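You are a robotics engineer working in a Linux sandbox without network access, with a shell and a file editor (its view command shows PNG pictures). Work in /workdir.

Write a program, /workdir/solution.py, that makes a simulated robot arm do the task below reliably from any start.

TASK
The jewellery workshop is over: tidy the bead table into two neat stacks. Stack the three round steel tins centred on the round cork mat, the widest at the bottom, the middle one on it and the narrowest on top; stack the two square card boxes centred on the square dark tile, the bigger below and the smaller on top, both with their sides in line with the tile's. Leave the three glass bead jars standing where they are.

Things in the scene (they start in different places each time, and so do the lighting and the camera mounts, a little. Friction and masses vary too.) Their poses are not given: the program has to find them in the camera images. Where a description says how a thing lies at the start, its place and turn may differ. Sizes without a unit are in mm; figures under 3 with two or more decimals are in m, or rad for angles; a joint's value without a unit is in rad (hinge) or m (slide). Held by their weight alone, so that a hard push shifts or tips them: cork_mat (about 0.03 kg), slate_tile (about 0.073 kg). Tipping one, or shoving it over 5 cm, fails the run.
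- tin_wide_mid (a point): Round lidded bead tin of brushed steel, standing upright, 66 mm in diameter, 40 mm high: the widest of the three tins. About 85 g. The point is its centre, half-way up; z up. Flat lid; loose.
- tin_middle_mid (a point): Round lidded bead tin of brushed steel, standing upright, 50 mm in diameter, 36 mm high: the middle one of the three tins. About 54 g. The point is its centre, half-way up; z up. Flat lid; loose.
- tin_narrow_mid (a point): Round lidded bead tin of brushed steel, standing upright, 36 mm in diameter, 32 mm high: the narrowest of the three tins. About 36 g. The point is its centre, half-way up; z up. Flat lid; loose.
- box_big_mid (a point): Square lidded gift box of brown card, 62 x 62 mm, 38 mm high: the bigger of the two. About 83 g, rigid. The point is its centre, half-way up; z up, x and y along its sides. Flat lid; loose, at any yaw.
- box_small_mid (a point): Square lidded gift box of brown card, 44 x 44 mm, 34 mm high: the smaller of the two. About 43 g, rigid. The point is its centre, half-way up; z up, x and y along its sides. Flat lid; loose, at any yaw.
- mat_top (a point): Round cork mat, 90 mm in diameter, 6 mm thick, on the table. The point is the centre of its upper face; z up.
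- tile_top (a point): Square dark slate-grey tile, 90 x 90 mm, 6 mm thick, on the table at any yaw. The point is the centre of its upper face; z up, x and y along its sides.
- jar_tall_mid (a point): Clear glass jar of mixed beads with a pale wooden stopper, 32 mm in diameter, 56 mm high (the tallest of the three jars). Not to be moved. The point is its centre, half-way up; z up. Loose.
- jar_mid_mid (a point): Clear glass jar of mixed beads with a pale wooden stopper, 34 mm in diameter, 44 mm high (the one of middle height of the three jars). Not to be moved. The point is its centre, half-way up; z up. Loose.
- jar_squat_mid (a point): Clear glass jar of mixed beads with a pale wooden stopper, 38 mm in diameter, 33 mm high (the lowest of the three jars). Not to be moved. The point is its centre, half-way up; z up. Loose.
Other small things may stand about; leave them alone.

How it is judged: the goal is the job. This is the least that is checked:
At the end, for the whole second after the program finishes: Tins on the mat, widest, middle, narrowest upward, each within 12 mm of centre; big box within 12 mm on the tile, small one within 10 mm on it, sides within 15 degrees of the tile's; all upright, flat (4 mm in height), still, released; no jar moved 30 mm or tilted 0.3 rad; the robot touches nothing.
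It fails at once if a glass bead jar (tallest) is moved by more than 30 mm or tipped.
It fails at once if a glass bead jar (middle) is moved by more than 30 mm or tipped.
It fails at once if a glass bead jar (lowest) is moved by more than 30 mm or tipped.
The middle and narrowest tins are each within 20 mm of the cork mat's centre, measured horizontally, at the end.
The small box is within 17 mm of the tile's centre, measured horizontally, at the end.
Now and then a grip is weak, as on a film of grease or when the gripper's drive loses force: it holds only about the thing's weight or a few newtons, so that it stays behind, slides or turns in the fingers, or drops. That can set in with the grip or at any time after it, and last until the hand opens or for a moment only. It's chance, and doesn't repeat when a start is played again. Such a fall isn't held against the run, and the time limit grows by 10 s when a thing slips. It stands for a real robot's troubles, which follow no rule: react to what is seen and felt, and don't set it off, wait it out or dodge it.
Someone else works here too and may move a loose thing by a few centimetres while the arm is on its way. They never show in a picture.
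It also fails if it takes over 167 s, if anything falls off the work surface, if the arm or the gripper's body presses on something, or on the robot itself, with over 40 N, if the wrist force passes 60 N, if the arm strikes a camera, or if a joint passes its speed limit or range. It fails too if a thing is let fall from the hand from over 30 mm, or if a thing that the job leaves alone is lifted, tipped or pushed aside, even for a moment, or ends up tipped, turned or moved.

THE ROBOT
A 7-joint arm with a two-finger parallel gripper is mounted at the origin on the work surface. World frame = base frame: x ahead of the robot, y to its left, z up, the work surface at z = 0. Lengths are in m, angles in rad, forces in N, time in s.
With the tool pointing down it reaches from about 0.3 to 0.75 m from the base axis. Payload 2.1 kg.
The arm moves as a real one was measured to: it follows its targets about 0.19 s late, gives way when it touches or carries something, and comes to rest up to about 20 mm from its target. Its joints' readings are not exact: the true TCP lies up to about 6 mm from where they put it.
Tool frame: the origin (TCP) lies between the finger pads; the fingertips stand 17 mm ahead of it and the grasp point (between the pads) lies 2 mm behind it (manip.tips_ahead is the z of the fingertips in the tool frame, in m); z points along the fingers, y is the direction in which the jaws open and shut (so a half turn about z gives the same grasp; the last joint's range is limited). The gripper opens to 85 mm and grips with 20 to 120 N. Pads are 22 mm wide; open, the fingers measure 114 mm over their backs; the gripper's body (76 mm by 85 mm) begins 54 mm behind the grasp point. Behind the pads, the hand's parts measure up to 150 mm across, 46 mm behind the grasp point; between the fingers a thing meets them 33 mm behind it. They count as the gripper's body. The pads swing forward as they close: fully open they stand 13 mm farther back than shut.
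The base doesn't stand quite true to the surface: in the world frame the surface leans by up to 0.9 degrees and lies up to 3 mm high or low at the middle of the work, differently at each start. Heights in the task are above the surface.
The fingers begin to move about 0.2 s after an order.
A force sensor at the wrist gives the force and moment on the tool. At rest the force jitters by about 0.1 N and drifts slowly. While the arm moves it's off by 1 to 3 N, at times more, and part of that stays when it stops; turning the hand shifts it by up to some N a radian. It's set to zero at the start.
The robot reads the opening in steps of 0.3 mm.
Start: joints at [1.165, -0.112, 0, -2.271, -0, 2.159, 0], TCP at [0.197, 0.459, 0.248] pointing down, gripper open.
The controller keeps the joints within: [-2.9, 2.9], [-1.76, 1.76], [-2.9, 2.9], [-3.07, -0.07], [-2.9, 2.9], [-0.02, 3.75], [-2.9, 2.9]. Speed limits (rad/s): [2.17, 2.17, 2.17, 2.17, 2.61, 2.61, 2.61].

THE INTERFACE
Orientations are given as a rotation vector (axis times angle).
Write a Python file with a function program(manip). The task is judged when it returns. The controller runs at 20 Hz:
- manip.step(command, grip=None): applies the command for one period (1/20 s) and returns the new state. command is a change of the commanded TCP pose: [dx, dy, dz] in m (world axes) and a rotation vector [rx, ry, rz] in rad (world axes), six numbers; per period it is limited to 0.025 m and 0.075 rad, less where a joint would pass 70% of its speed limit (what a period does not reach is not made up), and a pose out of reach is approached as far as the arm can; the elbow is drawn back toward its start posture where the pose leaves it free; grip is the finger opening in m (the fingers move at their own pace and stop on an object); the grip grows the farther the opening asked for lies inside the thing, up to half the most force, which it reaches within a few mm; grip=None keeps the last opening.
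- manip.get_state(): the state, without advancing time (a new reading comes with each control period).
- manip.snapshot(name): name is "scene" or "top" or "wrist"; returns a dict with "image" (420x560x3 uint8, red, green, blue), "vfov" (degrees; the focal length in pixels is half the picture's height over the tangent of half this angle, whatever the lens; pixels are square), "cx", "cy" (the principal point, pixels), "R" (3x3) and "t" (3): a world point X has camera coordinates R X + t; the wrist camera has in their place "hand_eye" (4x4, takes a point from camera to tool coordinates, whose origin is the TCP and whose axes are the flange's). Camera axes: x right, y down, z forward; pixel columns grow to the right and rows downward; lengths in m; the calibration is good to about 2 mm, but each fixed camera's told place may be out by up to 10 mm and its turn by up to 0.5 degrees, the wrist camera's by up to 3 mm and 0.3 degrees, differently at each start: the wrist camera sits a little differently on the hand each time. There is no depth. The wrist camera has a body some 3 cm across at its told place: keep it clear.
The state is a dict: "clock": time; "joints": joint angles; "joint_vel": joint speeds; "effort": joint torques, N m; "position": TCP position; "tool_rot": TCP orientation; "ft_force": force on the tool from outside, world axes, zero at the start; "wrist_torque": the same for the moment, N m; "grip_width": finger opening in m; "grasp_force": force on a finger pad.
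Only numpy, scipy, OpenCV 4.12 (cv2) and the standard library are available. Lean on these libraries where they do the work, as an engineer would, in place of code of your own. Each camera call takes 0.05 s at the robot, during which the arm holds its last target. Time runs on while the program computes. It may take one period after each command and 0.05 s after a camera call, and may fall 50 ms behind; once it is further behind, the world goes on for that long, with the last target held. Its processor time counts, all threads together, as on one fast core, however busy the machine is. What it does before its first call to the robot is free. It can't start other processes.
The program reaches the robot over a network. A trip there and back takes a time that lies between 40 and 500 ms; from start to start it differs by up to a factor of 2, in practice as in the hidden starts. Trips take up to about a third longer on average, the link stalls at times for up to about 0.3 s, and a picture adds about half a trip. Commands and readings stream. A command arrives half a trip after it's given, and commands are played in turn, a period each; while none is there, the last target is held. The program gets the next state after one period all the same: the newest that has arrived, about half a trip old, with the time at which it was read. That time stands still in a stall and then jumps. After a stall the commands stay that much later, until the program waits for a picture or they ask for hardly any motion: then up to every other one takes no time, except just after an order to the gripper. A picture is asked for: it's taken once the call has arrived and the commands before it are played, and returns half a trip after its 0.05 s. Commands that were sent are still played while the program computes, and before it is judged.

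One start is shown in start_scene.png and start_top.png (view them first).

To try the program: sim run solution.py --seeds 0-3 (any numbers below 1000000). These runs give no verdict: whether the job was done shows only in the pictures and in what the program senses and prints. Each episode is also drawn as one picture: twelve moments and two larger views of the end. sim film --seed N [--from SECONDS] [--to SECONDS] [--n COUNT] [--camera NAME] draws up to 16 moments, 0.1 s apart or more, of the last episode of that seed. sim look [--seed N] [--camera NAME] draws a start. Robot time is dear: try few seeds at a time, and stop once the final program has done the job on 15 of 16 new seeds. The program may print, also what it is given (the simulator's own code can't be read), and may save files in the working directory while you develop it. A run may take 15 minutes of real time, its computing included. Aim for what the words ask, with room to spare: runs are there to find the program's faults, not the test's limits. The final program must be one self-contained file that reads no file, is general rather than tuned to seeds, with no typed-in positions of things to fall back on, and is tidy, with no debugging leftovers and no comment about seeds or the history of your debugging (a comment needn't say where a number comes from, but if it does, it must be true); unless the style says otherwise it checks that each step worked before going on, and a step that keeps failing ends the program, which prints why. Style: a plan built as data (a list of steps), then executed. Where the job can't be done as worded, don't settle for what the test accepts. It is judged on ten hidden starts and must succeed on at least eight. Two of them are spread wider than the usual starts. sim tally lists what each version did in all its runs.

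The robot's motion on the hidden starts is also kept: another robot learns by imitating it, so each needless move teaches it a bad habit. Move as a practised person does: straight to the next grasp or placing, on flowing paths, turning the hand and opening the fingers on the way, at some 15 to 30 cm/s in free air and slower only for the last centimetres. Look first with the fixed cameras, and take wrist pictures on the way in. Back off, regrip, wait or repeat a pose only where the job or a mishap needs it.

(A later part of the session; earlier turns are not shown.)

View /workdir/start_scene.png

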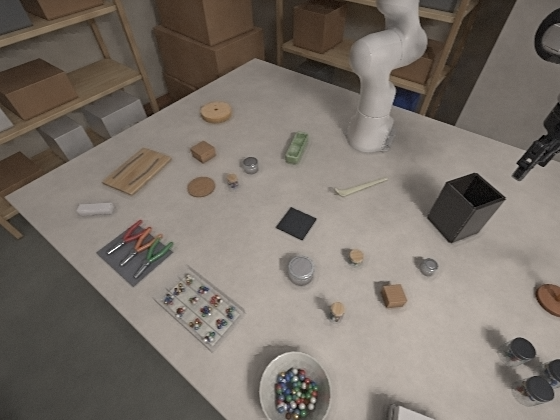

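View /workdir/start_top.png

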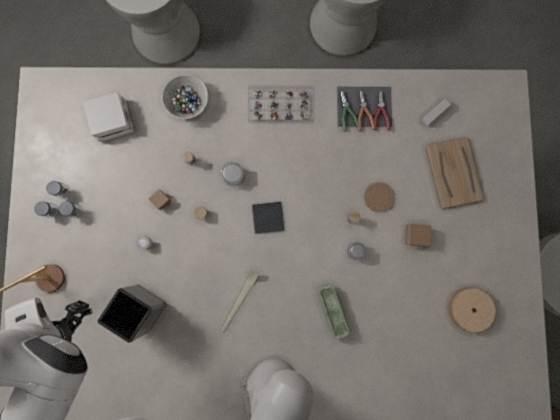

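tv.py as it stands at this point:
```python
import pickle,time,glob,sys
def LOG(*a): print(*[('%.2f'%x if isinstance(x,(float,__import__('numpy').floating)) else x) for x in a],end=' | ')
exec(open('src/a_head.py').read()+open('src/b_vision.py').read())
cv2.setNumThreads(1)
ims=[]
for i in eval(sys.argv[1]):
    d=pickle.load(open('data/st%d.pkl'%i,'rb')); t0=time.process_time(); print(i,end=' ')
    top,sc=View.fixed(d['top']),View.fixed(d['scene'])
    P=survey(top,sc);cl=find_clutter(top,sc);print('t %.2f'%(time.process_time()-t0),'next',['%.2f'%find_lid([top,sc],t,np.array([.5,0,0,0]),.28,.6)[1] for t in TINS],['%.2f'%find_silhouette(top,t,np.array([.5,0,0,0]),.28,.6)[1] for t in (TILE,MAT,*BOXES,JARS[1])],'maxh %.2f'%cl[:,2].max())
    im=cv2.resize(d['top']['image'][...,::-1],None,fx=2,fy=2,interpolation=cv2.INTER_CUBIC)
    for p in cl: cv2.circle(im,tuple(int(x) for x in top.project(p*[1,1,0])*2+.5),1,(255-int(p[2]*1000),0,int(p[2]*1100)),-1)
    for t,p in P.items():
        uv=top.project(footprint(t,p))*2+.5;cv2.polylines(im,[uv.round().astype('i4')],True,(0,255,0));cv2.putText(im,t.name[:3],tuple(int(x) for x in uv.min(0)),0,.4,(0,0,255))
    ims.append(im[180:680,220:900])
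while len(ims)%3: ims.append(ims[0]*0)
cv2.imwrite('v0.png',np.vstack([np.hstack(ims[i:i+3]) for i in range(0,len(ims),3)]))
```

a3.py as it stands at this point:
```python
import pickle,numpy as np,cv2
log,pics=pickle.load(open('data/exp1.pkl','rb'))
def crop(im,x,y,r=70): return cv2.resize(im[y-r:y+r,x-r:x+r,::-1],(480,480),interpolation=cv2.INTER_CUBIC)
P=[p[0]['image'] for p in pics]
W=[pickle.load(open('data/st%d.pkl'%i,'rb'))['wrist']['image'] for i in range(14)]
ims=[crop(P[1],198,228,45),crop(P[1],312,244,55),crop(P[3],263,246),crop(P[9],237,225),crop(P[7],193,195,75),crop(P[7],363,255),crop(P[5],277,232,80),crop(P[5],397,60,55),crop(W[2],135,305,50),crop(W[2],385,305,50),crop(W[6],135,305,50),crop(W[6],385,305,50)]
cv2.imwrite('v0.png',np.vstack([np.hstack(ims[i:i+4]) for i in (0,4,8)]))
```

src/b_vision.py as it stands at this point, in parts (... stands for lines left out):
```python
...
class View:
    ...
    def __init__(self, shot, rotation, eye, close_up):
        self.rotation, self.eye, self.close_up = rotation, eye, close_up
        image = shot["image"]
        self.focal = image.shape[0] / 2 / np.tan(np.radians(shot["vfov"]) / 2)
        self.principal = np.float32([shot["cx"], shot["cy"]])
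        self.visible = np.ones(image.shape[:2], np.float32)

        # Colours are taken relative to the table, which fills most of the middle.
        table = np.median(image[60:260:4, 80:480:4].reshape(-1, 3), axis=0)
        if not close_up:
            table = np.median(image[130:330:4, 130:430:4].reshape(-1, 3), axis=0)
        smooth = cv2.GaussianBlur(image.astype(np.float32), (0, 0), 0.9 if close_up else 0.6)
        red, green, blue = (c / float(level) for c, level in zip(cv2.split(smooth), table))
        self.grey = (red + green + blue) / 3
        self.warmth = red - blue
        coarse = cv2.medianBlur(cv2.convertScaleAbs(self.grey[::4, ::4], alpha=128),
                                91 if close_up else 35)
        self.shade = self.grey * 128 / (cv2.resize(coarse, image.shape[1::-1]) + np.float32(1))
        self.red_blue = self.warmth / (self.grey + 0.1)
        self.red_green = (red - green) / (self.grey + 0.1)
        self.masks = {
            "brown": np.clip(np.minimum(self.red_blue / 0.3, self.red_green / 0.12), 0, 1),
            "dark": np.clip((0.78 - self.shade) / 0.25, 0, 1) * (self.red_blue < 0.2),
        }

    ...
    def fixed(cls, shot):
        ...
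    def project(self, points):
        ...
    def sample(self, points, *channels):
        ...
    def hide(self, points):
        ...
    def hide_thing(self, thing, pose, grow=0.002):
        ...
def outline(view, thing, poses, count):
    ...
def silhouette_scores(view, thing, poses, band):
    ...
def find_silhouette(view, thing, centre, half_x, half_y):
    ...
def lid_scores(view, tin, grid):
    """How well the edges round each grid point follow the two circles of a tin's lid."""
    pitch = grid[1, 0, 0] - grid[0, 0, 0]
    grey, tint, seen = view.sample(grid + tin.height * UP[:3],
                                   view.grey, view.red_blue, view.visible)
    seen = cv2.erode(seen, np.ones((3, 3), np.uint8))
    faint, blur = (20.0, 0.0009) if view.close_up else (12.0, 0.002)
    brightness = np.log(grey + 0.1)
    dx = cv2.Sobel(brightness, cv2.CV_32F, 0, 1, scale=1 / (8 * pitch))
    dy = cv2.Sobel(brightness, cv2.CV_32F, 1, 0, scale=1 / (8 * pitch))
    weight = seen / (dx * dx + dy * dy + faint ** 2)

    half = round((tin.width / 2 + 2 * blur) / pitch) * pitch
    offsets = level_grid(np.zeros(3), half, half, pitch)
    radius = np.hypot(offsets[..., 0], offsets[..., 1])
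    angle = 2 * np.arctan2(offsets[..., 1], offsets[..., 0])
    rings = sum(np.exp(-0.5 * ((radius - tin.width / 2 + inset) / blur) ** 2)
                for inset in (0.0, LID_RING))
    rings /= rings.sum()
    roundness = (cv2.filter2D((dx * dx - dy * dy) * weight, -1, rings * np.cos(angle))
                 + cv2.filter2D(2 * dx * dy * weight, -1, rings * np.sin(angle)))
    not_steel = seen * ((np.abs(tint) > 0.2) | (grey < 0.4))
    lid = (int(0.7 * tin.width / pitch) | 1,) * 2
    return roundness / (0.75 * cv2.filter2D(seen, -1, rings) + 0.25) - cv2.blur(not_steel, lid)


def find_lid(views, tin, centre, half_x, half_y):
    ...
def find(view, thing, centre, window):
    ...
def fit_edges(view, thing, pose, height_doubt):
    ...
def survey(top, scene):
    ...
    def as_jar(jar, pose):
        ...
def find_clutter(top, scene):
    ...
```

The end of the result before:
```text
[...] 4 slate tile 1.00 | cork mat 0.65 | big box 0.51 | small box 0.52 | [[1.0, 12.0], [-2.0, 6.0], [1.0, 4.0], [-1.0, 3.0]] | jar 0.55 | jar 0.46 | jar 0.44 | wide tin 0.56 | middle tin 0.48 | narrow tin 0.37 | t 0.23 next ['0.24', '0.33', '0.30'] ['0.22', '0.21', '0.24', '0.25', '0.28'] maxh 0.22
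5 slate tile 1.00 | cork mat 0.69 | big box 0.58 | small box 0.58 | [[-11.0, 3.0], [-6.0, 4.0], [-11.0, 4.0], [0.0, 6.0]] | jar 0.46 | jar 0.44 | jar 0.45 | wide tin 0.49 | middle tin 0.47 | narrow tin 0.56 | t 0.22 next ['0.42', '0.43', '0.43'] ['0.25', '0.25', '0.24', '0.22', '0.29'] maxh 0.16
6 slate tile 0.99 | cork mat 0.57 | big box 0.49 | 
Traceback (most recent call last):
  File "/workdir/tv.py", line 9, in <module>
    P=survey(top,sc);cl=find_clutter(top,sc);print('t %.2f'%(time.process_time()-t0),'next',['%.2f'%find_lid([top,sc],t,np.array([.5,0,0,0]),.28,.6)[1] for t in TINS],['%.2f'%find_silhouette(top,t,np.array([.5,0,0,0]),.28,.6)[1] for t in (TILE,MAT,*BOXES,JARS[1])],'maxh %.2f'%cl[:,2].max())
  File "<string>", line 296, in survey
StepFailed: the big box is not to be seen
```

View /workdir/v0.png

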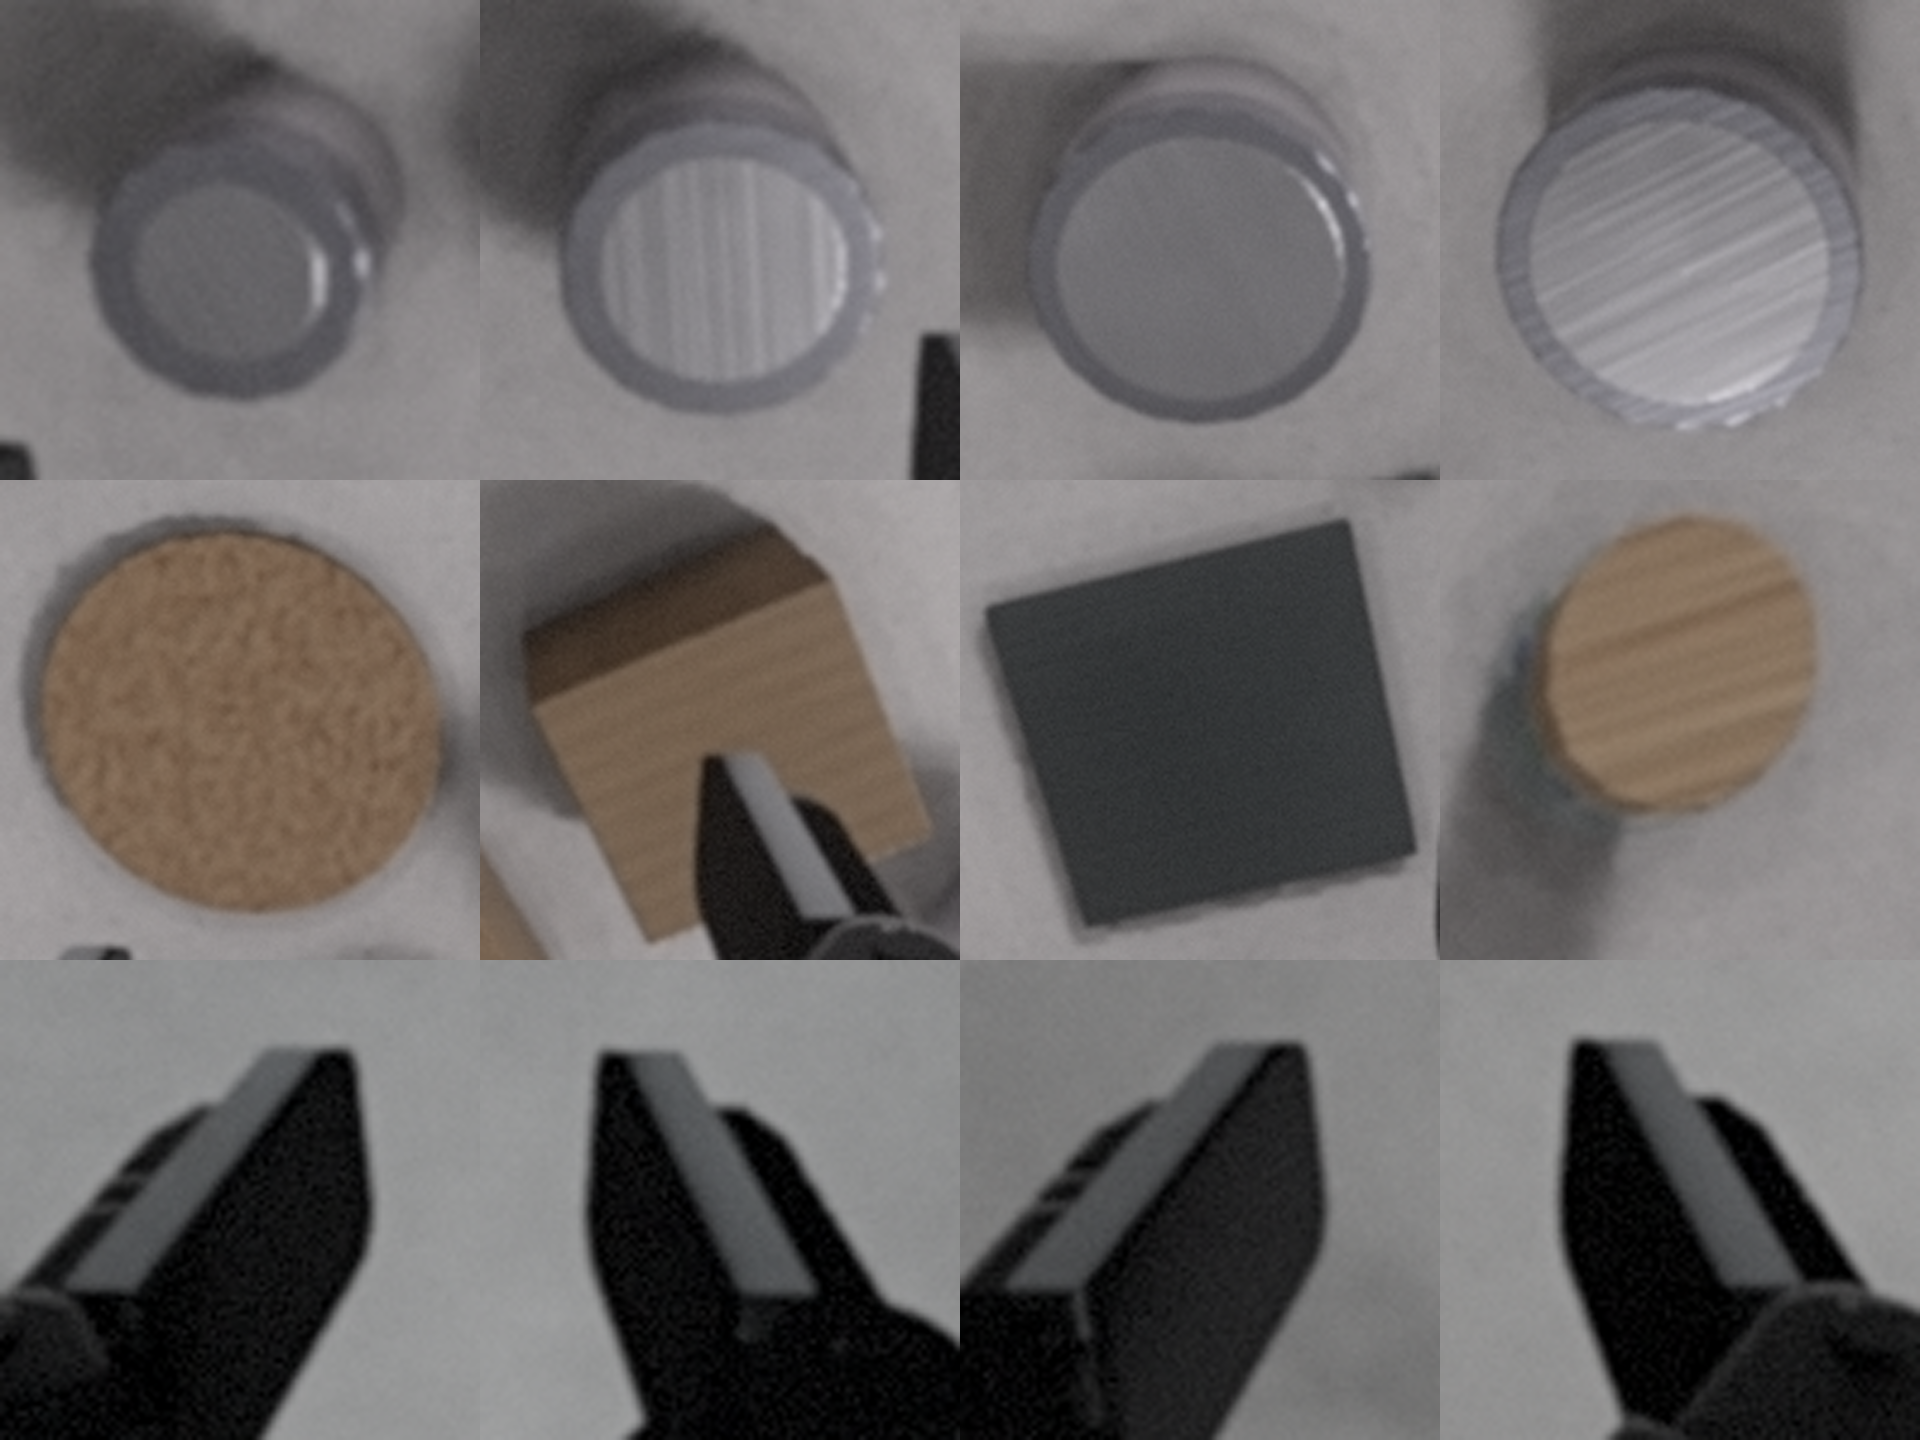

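```bash
cd /workdir; cat > a4.py <<'E'
import pickle
exec(open('src/a_head.py').read()+open('src/b_vision.py').read())
np.set_printoptions(precision=2,suppress=True,linewidth=220)
rows=[]
for i,n in ((6,'top'),(6,'scene'),(5,'top'),(5,'scene')):
    d=pickle.load(open('data/st%d.pkl'%i,'rb'));v=View.fixed(d[n])
    for t in (MAT,BOXES[0]):
        p,s=find_silhouette(v,t,np.array([.5,0,0,0]),.28,.6);u=v.project(p[:3]+[0,0,t.height]).astype(int)
        for c in (v.red_blue,v.red_green,v.grey): print(c[u[1],u[0]-24:u[0]])
    rows.append(np.hstack([cv2.resize(np.clip(c*255,0,255).astype('u1')[110:340,130:450],None,fx=2,fy=2) for c in (v.shade*.7,v.red_blue*1.3,.5+v.red_blue*4)]))
cv2.imwrite('v1.png',np.vstack(rows))
E
python3 a4.py
```

View /workdir/v1.png

```text
[-0.01 -0.01 -0.01 -0.01 -0.   -0.    0.    0.01  0.03  0.07  0.14  0.2   0.23  0.25  0.27  0.27  0.28  0.29  0.27  0.26  0.26  0.27  0.27  0.28]
[-0.01 -0.01 -0.01 -0.01 -0.01 -0.01 -0.    0.    0.02  0.04  0.08  0.1   0.12  0.13  0.14  0.14  0.15  0.15  0.14  0.13  0.13  0.14  0.14  0.14]
[0.99 0.97 0.96 0.96 0.94 0.93 0.95 0.96 0.92 0.8  0.67 0.62 0.62 0.62 0.62 0.62 0.6  0.59 0.61 0.63 0.62 0.6  0.59 0.59]
[-0.   -0.   -0.   -0.   -0.   -0.   -0.   -0.   -0.01 -0.    0.    0.02  0.04  0.07  0.13  0.18  0.23  0.25  0.26  0.26  0.27  0.27  0.27  0.27]
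[-0.01 -0.   -0.01 -0.01 -0.   -0.   -0.   -0.   -0.01 -0.01 -0.    0.    0.01  0.03  0.06  0.08  0.11  0.12  0.12  0.12  0.13  0.13  0.13  0.13]
[1.11 1.11 1.1  1.1  1.11 1.1  1.09 1.06 1.   0.93 0.9  0.86 0.84 0.8  0.75 0.7  0.67 0.69 0.7  0.7  0.69 0.69 0.7  0.68]
[-0.01 -0.01 -0.   -0.   -0.   -0.   -0.   -0.    0.    0.02  0.04  0.1   0.18  0.26  0.3   0.32  0.32  0.33  0.33  0.34  0.34  0.33  0.32  0.32]
[-0.    0.    0.    0.    0.    0.    0.    0.    0.01  0.01  0.03  0.05  0.1   0.13  0.15  0.16  0.16  0.16  0.16  0.17  0.17  0.16  0.16  0.16]
[0.94 0.93 0.93 0.92 0.93 0.93 0.93 0.93 0.95 0.93 0.87 0.74 0.61 0.56 0.57 0.58 0.59 0.6  0.59 0.57 0.57 0.59 0.6  0.59]
[-0.   -0.   -0.   -0.    0.    0.01  0.02  0.03  0.07  0.13  0.19  0.22  0.24  0.27  0.29  0.3   0.3   0.3   0.3   0.31  0.31  0.31  0.31  0.31]
[0.   0.   0.   0.   0.   0.01 0.01 0.02 0.04 0.07 0.09 0.1  0.12 0.13 0.14 0.14 0.14 0.15 0.15 0.15 0.16 0.16 0.15 0.15]
[0.94 0.94 0.92 0.9  0.89 0.87 0.87 0.85 0.77 0.68 0.66 0.68 0.69 0.68 0.67 0.67 0.67 0.67 0.66 0.66 0.65 0.65 0.67 0.66]
[0.   0.   0.01 0.01 0.01 0.02 0.03 0.06 0.11 0.17 0.25 0.3  0.33 0.34 0.34 0.34 0.35 0.35 0.35 0.35 0.35 0.36 0.36 0.36]
[ 0.    0.   -0.    0.    0.    0.01  0.02  0.03  0.06  0.1   0.14  0.17  0.18  0.19  0.18  0.18  0.19  0.19  0.19  0.19  0.19  0.19  0.19  0.2 ]
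[1.02 1.02 1.02 1.01 1.   0.99 0.98 0.95 0.87 0.76 0.7  0.69 0.71 0.71 0.73 0.72 0.69 0.69 0.7  0.7  0.69 0.69 0.69 0.69]
[0.01 0.01 0.01 0.01 0.02 0.02 0.03 0.06 0.1  0.17 0.25 0.28 0.3  0.31 0.33 0.34 0.34 0.34 0.34 0.34 0.34 0.34 0.34 0.34]
[0.01 0.01 0.   0.   0.01 0.01 0.02 0.03 0.05 0.09 0.12 0.14 0.15 0.15 0.16 0.17 0.17 0.17 0.16 0.16 0.16 0.17 0.17 0.17]
[0.98 1.   0.99 0.96 0.95 0.91 0.89 0.87 0.79 0.66 0.6  0.64 0.66 0.69 0.68 0.66 0.66 0.66 0.66 0.65 0.66 0.66 0.66 0.66]
[ 0.   -0.   -0.   -0.   -0.    0.    0.    0.02  0.04  0.09  0.17  0.25  0.31  0.35  0.37  0.37  0.38  0.38  0.38  0.37  0.37  0.37  0.38  0.38]
[-0.01 -0.01 -0.01 -0.01 -0.01 -0.01 -0.    0.    0.02  0.04  0.08  0.13  0.16  0.18  0.19  0.19  0.2   0.2   0.2   0.19  0.2   0.2   0.2   0.2 ]
[0.99 0.99 1.   1.   1.   0.98 0.98 0.97 0.94 0.85 0.74 0.69 0.69 0.68 0.68 0.69 0.68 0.68 0.68 0.7  0.7  0.69 0.69 0.69]
[0.24 0.21 0.2  0.17 0.14 0.1  0.07 0.04 0.03 0.02 0.02 0.03 0.04 0.07 0.11 0.16 0.23 0.27 0.3  0.32 0.34 0.34 0.34 0.34]
[0.1  0.09 0.09 0.08 0.06 0.04 0.03 0.01 0.01 0.   0.   0.01 0.02 0.03 0.05 0.07 0.11 0.13 0.14 0.15 0.16 0.16 0.16 0.16]
[0.79 0.79 0.74 0.7  0.69 0.73 0.79 0.83 0.85 0.88 0.9  0.91 0.92 0.9  0.85 0.76 0.67 0.65 0.65 0.65 0.65 0.67 0.67 0.67]
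```

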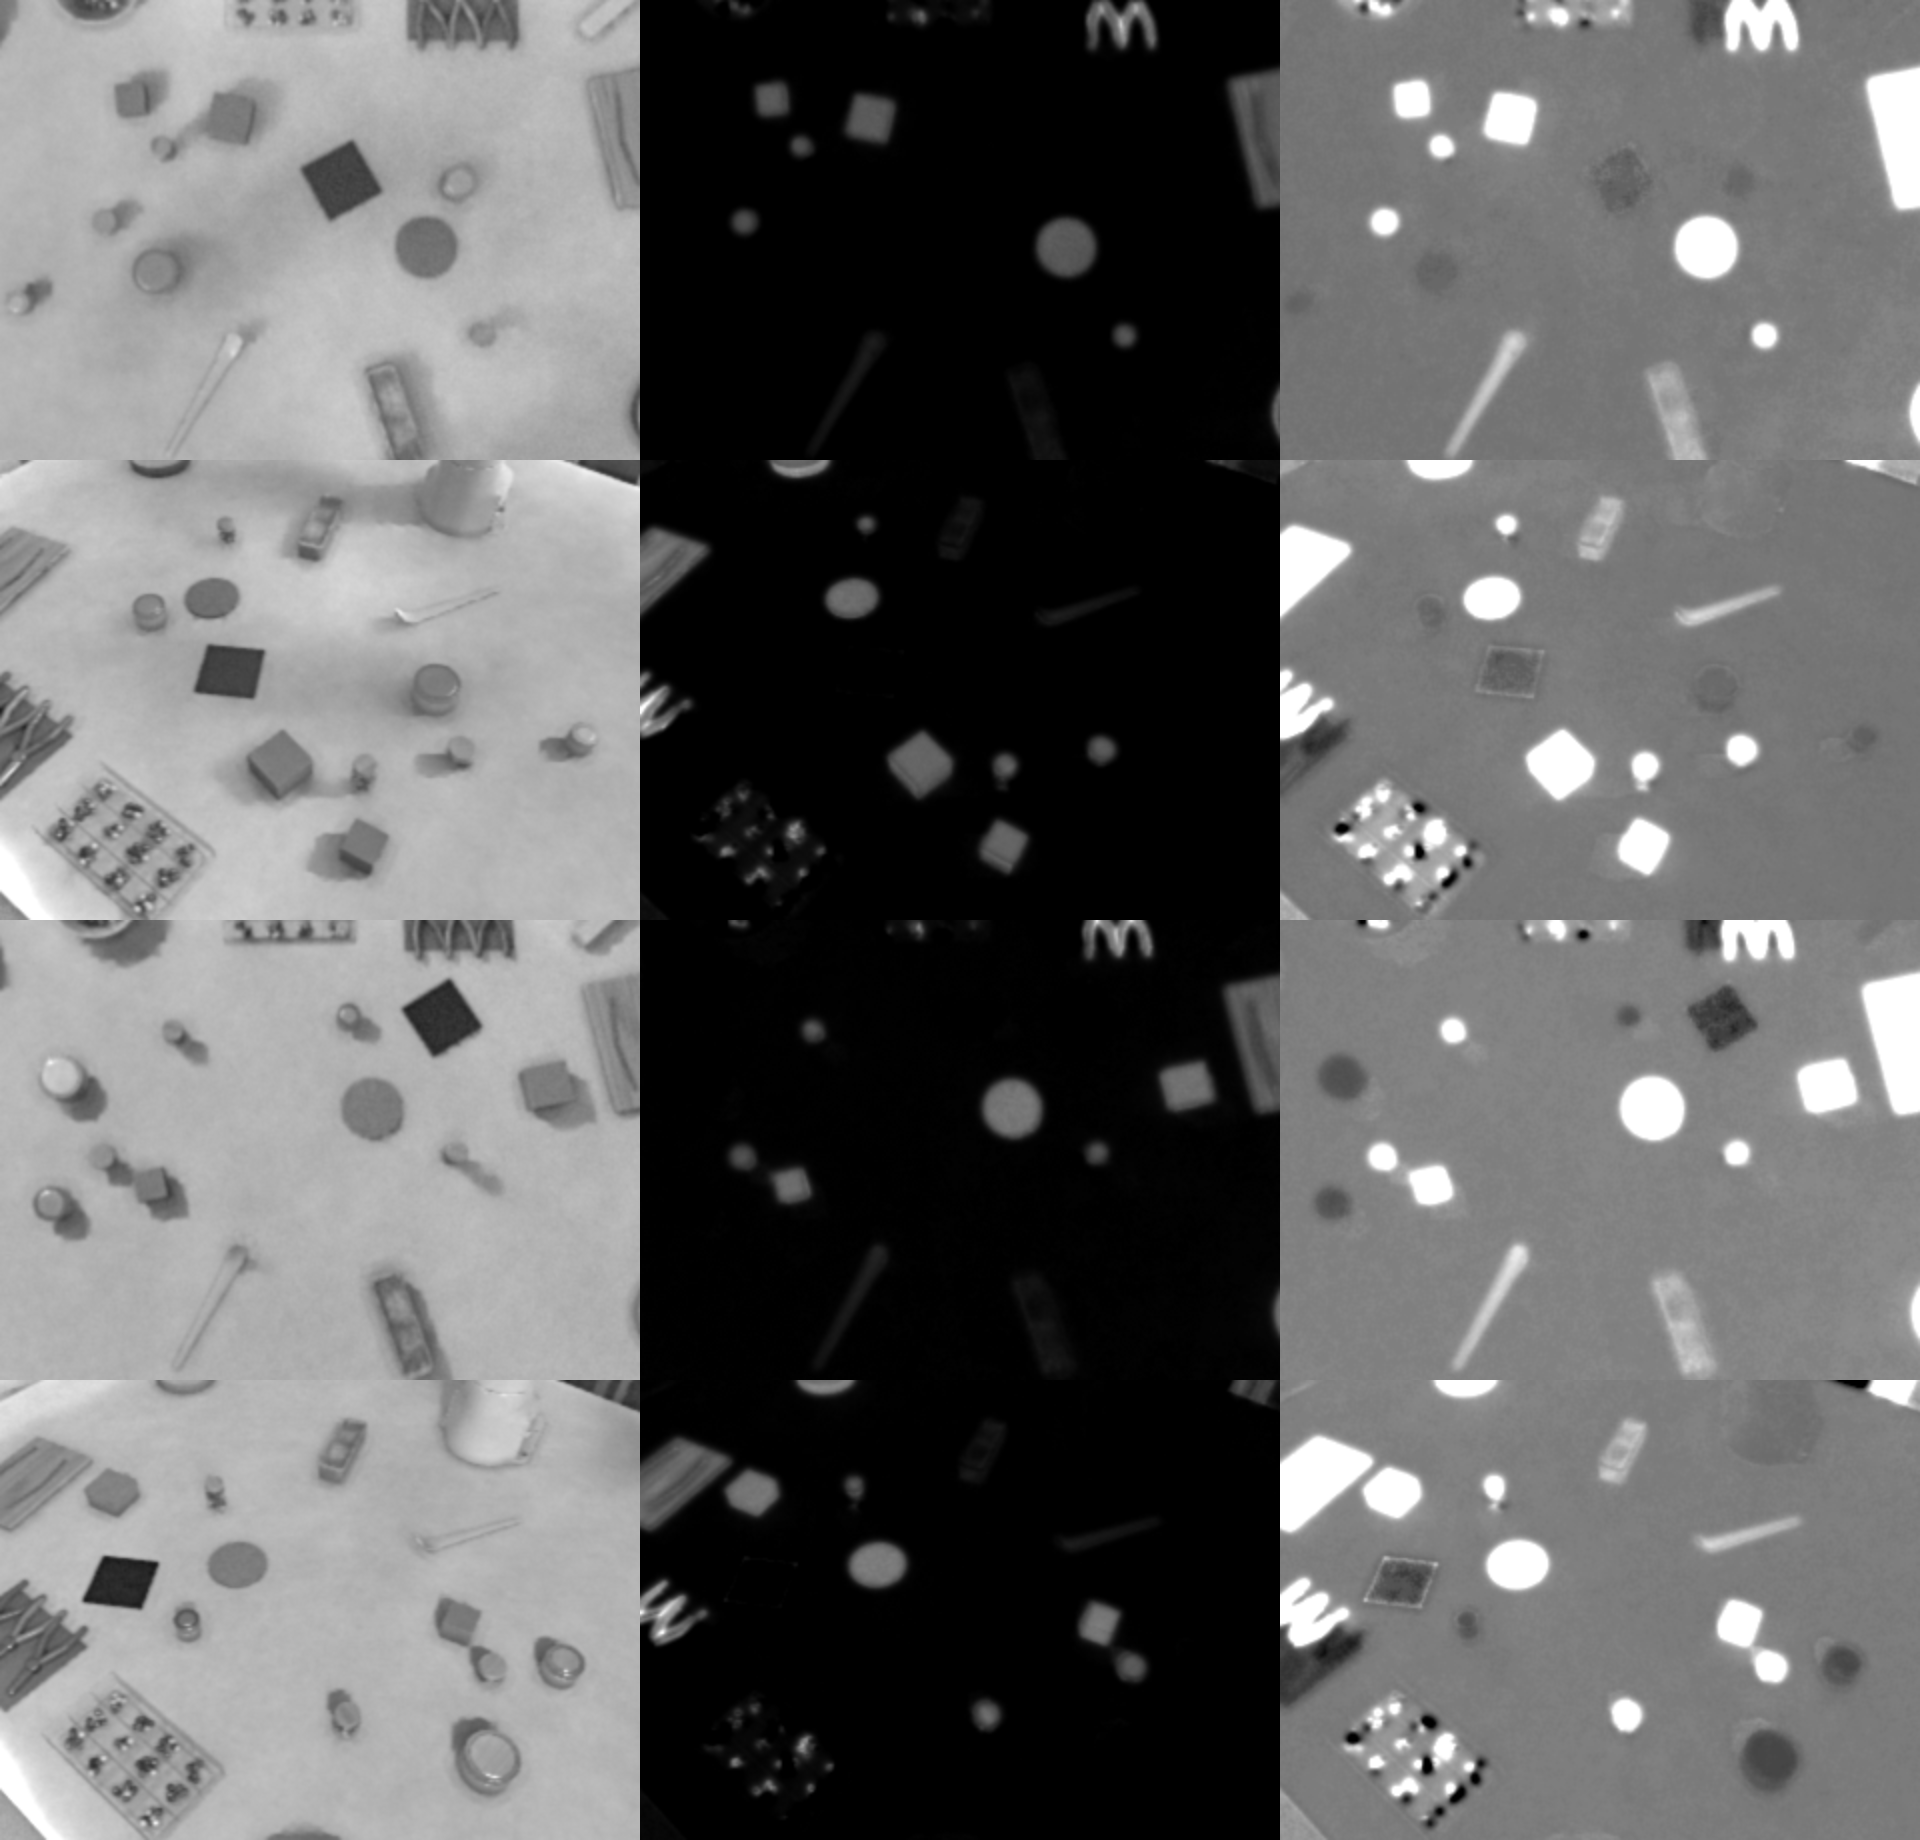

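```bash
cd /workdir; cat > ed.py <<'E'
def sub(f,a,b):
    s=open(f).read(); assert s.count(a)==1,(s.count(a),a); open(f,'w').write(s.replace(a,b))
E
python3 - <<'E'
from ed import sub
f='src/b_vision.py'
sub(f,'''        self.masks = {
            "brown": np.clip(np.minimum(self.red_blue / 0.3, self.red_green / 0.12), 0, 1),
''','''        brown = np.minimum(self.red_blue, 3 * self.red_green)
        peak = np.clip(cv2.dilate(brown, np.ones((9, 9), np.uint8)), 0.16, 0.4)
        self.masks = {
            "brown": np.clip(2 * brown / peak - 0.5, 0, 1),
''')
sub(f,"(self.red_blue < 0.2)","(brown < 0.12)")
sub(f,'''    not_steel = seen * ((np.abs(tint) > 0.2) | (grey < 0.4))
    lid = (int(0.7 * tin.width / pitch) | 1,) * 2
    return roundness / (0.75 * cv2.filter2D(seen, -1, rings) + 0.25) - cv2.blur(not_steel, lid)
''','''    roundness /= 0.75 * cv2.filter2D(seen, -1, rings) + 0.25

    # Steel is a shade bluer than the table, and neither colourful nor black.
    steel = np.where((np.abs(tint + 0.04) > 0.13) | (grey < 0.35), -1, np.clip(-10 * tint, 0, 0.2))
    lid = (int(0.7 * tin.width / pitch) | 1,) * 2
    return roundness + cv2.blur(steel * seen, lid)
''')
sub(f,"> 0.14","> 0.08")
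E
OPENBLAS_NUM_THREADS=1 python3 tv.py "range(14)"
```

View /workdir/v0.png

```text
0 slate tile 1.00 | cork mat 0.94 | big box 0.85 | small box 0.80 | [[18.0, 6.0], [21.0, 6.0], [14.0, 4.0], [24.0, 4.0]] | jar 0.84 | jar 0.81 | jar 0.80 | wide tin 0.76 | middle tin 0.80 | narrow tin 0.71 | t 0.24 next ['0.27', '0.30', '0.33'] ['0.35', '0.31', '0.38', '0.39', '0.40'] maxh 0.22
1 slate tile 0.99 | cork mat 0.88 | big box 0.81 | small box 0.82 | [[-15.0, 9.0], [-17.0, 9.0], [-14.0, 15.0], [-13.0, 12.0]] | jar 0.85 | jar 0.80 | jar 0.77 | wide tin 0.68 | middle tin 0.68 | narrow tin 0.59 | t 0.24 next ['0.31', '0.33', '0.32'] ['0.23', '0.33', '0.42', '0.42', '0.44'] maxh 0.22
2 slate tile 1.00 | cork mat 0.91 | big box 0.84 | small box 0.80 | [[10.0, -5.0], [6.0, -12.0], [14.0, -3.0], [12.0, -8.0]] | jar 0.93 | jar 0.88 | jar 0.81 | wide tin 0.76 | middle tin 0.49 | narrow tin 0.43 | t 0.22 next ['0.29', '0.27', '0.32'] ['0.21', '0.32', '0.43', '0.40', '0.43'] maxh 0.17
3 slate tile 1.00 | cork mat 0.91 | big box 0.86 | small box 0.81 | [[-5.0, -12.0], [-3.0, -8.0], [-2.0, -8.0], [0.0, -10.0]] | jar 0.84 | jar 0.78 | jar 0.76 | wide tin 0.68 | middle tin 0.76 | narrow tin 0.64 | t 0.23 next ['0.33', '0.44', '0.38'] ['0.24', '0.30', '0.35', '0.34', '0.38'] maxh 0.22
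4 slate tile 1.00 | cork mat 0.87 | big box 0.81 | small box 0.79 | [[1.0, 12.0], [-2.0, 6.0], [1.0, 3.0], [-2.0, 1.0]] | jar 0.86 | jar 0.79 | jar 0.75 | wide tin 0.76 | middle tin 0.68 | narrow tin 0.58 | t 0.23 next ['0.33', '0.34', '0.29'] ['0.22', '0.31', '0.40', '0.42', '0.45'] maxh 0.22
5 slate tile 1.00 | cork mat 0.89 | big box 0.80 | small box 0.84 | [[-11.0, 3.0], [-6.0, 6.0], [-11.0, 4.0], [0.0, 6.0]] | jar 0.89 | jar 0.75 | jar 0.78 | wide tin 0.69 | middle tin 0.67 | narrow tin 0.74 | t 0.23 next ['0.41', '0.43', '0.44'] ['0.25', '0.32', '0.41', '0.40', '0.42'] maxh 0.18
6 slate tile 0.99 | cork mat 0.91 | big box 0.80 | small box 0.77 | [[-8.0, -2.0], [-7.0, -2.0], [-6.0, -3.0], [-8.0, -4.0]] | jar 0.91 | jar 0.79 | jar 0.72 | wide tin 0.67 | middle tin 0.61 | narrow tin 0.54 | t 0.22 next ['0.27', '0.38', '0.35'] ['0.14', '0.32', '0.41', '0.42', '0.43'] maxh 0.17
7 slate tile 1.00 | cork mat 0.89 | big box 0.82 | small box 0.79 | [[7.0, -8.0], [9.0, -5.0], [9.0, -6.0], [7.0, -9.0]] | jar 0.86 | jar 0.85 | jar 0.68 | wide tin 0.81 | middle tin 0.77 | narrow tin 0.65 | t 0.23 next ['0.32', '0.35', '0.35'] ['0.26', '0.28', '0.42', '0.41', '0.44'] maxh 0.22
8 slate tile 1.00 | cork mat 0.90 | big box 0.83 | small box 0.77 | [[-8.0, -4.0], [-6.0, -5.0], [-7.0, -6.0], [-8.0, -8.0]] | jar 0.91 | jar 0.77 | jar 0.75 | wide tin 0.73 | middle tin 0.63 | narrow tin 0.59 | t 0.23 next ['0.40', '0.56', '0.44'] ['0.28', '0.31', '0.40', '0.38', '0.40'] maxh 0.22
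9 slate tile 1.00 | cork mat 0.91 | big box 0.83 | small box 0.81 | [[12.0, -5.0], [10.0, -5.0], [12.0, -2.0], [15.0, -4.0]] | jar 0.86 | jar 0.77 | jar 0.76 | wide tin 0.69 | middle tin 0.70 | narrow tin 0.66 | t 0.23 next ['0.32', '0.35', '0.38'] ['0.34', '0.31', '0.38', '0.38', '0.41'] maxh 0.22
10 slate tile 0.99 | cork mat 0.90 | big box 0.80 | small box 0.82 | [[-2.0, -6.0], [-2.0, -8.0], [-5.0, -6.0], [3.0, -8.0]] | jar 0.86 | jar 0.81 | jar 0.67 | wide tin 0.72 | middle tin 0.70 | narrow tin 0.66 | t 0.23 next ['0.33', '0.35', '0.33'] ['0.26', '0.31', '0.42', '0.42', '0.45'] maxh 0.22
11 slate tile 1.00 | cork mat 0.92 | big box 0.84 | small box 0.79 | [[-9.0, 4.0], [-9.0, 4.0], [-10.0, 3.0], [-11.0, 3.0]] | jar 0.88 | jar 0.86 | jar 0.80 | wide tin 0.55 | middle tin 0.54 | narrow tin 0.61 | t 0.21 next ['0.28', '0.33', '0.42'] ['0.16', '0.33', '0.39', '0.36', '0.38'] maxh 0.17
12 slate tile 0.99 | cork mat 0.90 | big box 0.83 | small box 0.83 | [[-7.0, 3.0], [-4.0, 3.0], [1.0, 4.0], [-2.0, 4.0]] | jar 0.90 | jar 0.70 | jar 0.70 | wide tin 0.68 | middle tin 0.57 | narrow tin 0.53 | t 0.23 next ['0.35', '0.32', '0.37'] ['0.26', '0.33', '0.41', '0.41', '0.43'] maxh 0.22
13 slate tile 1.00 | cork mat 0.93 | big box 0.82 | small box 0.83 | [[12.0, 6.0], [13.0, 4.0], [15.0, 3.0], [15.0, 7.0]] | jar 0.87 | jar 0.76 | jar 0.76 | wide tin 0.69 | middle tin 0.63 | narrow tin 0.54 | t 0.22 next ['0.27', '0.32', '0.38'] ['0.15', '0.33', '0.43', '0.42', '0.43'] maxh 0.17
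```

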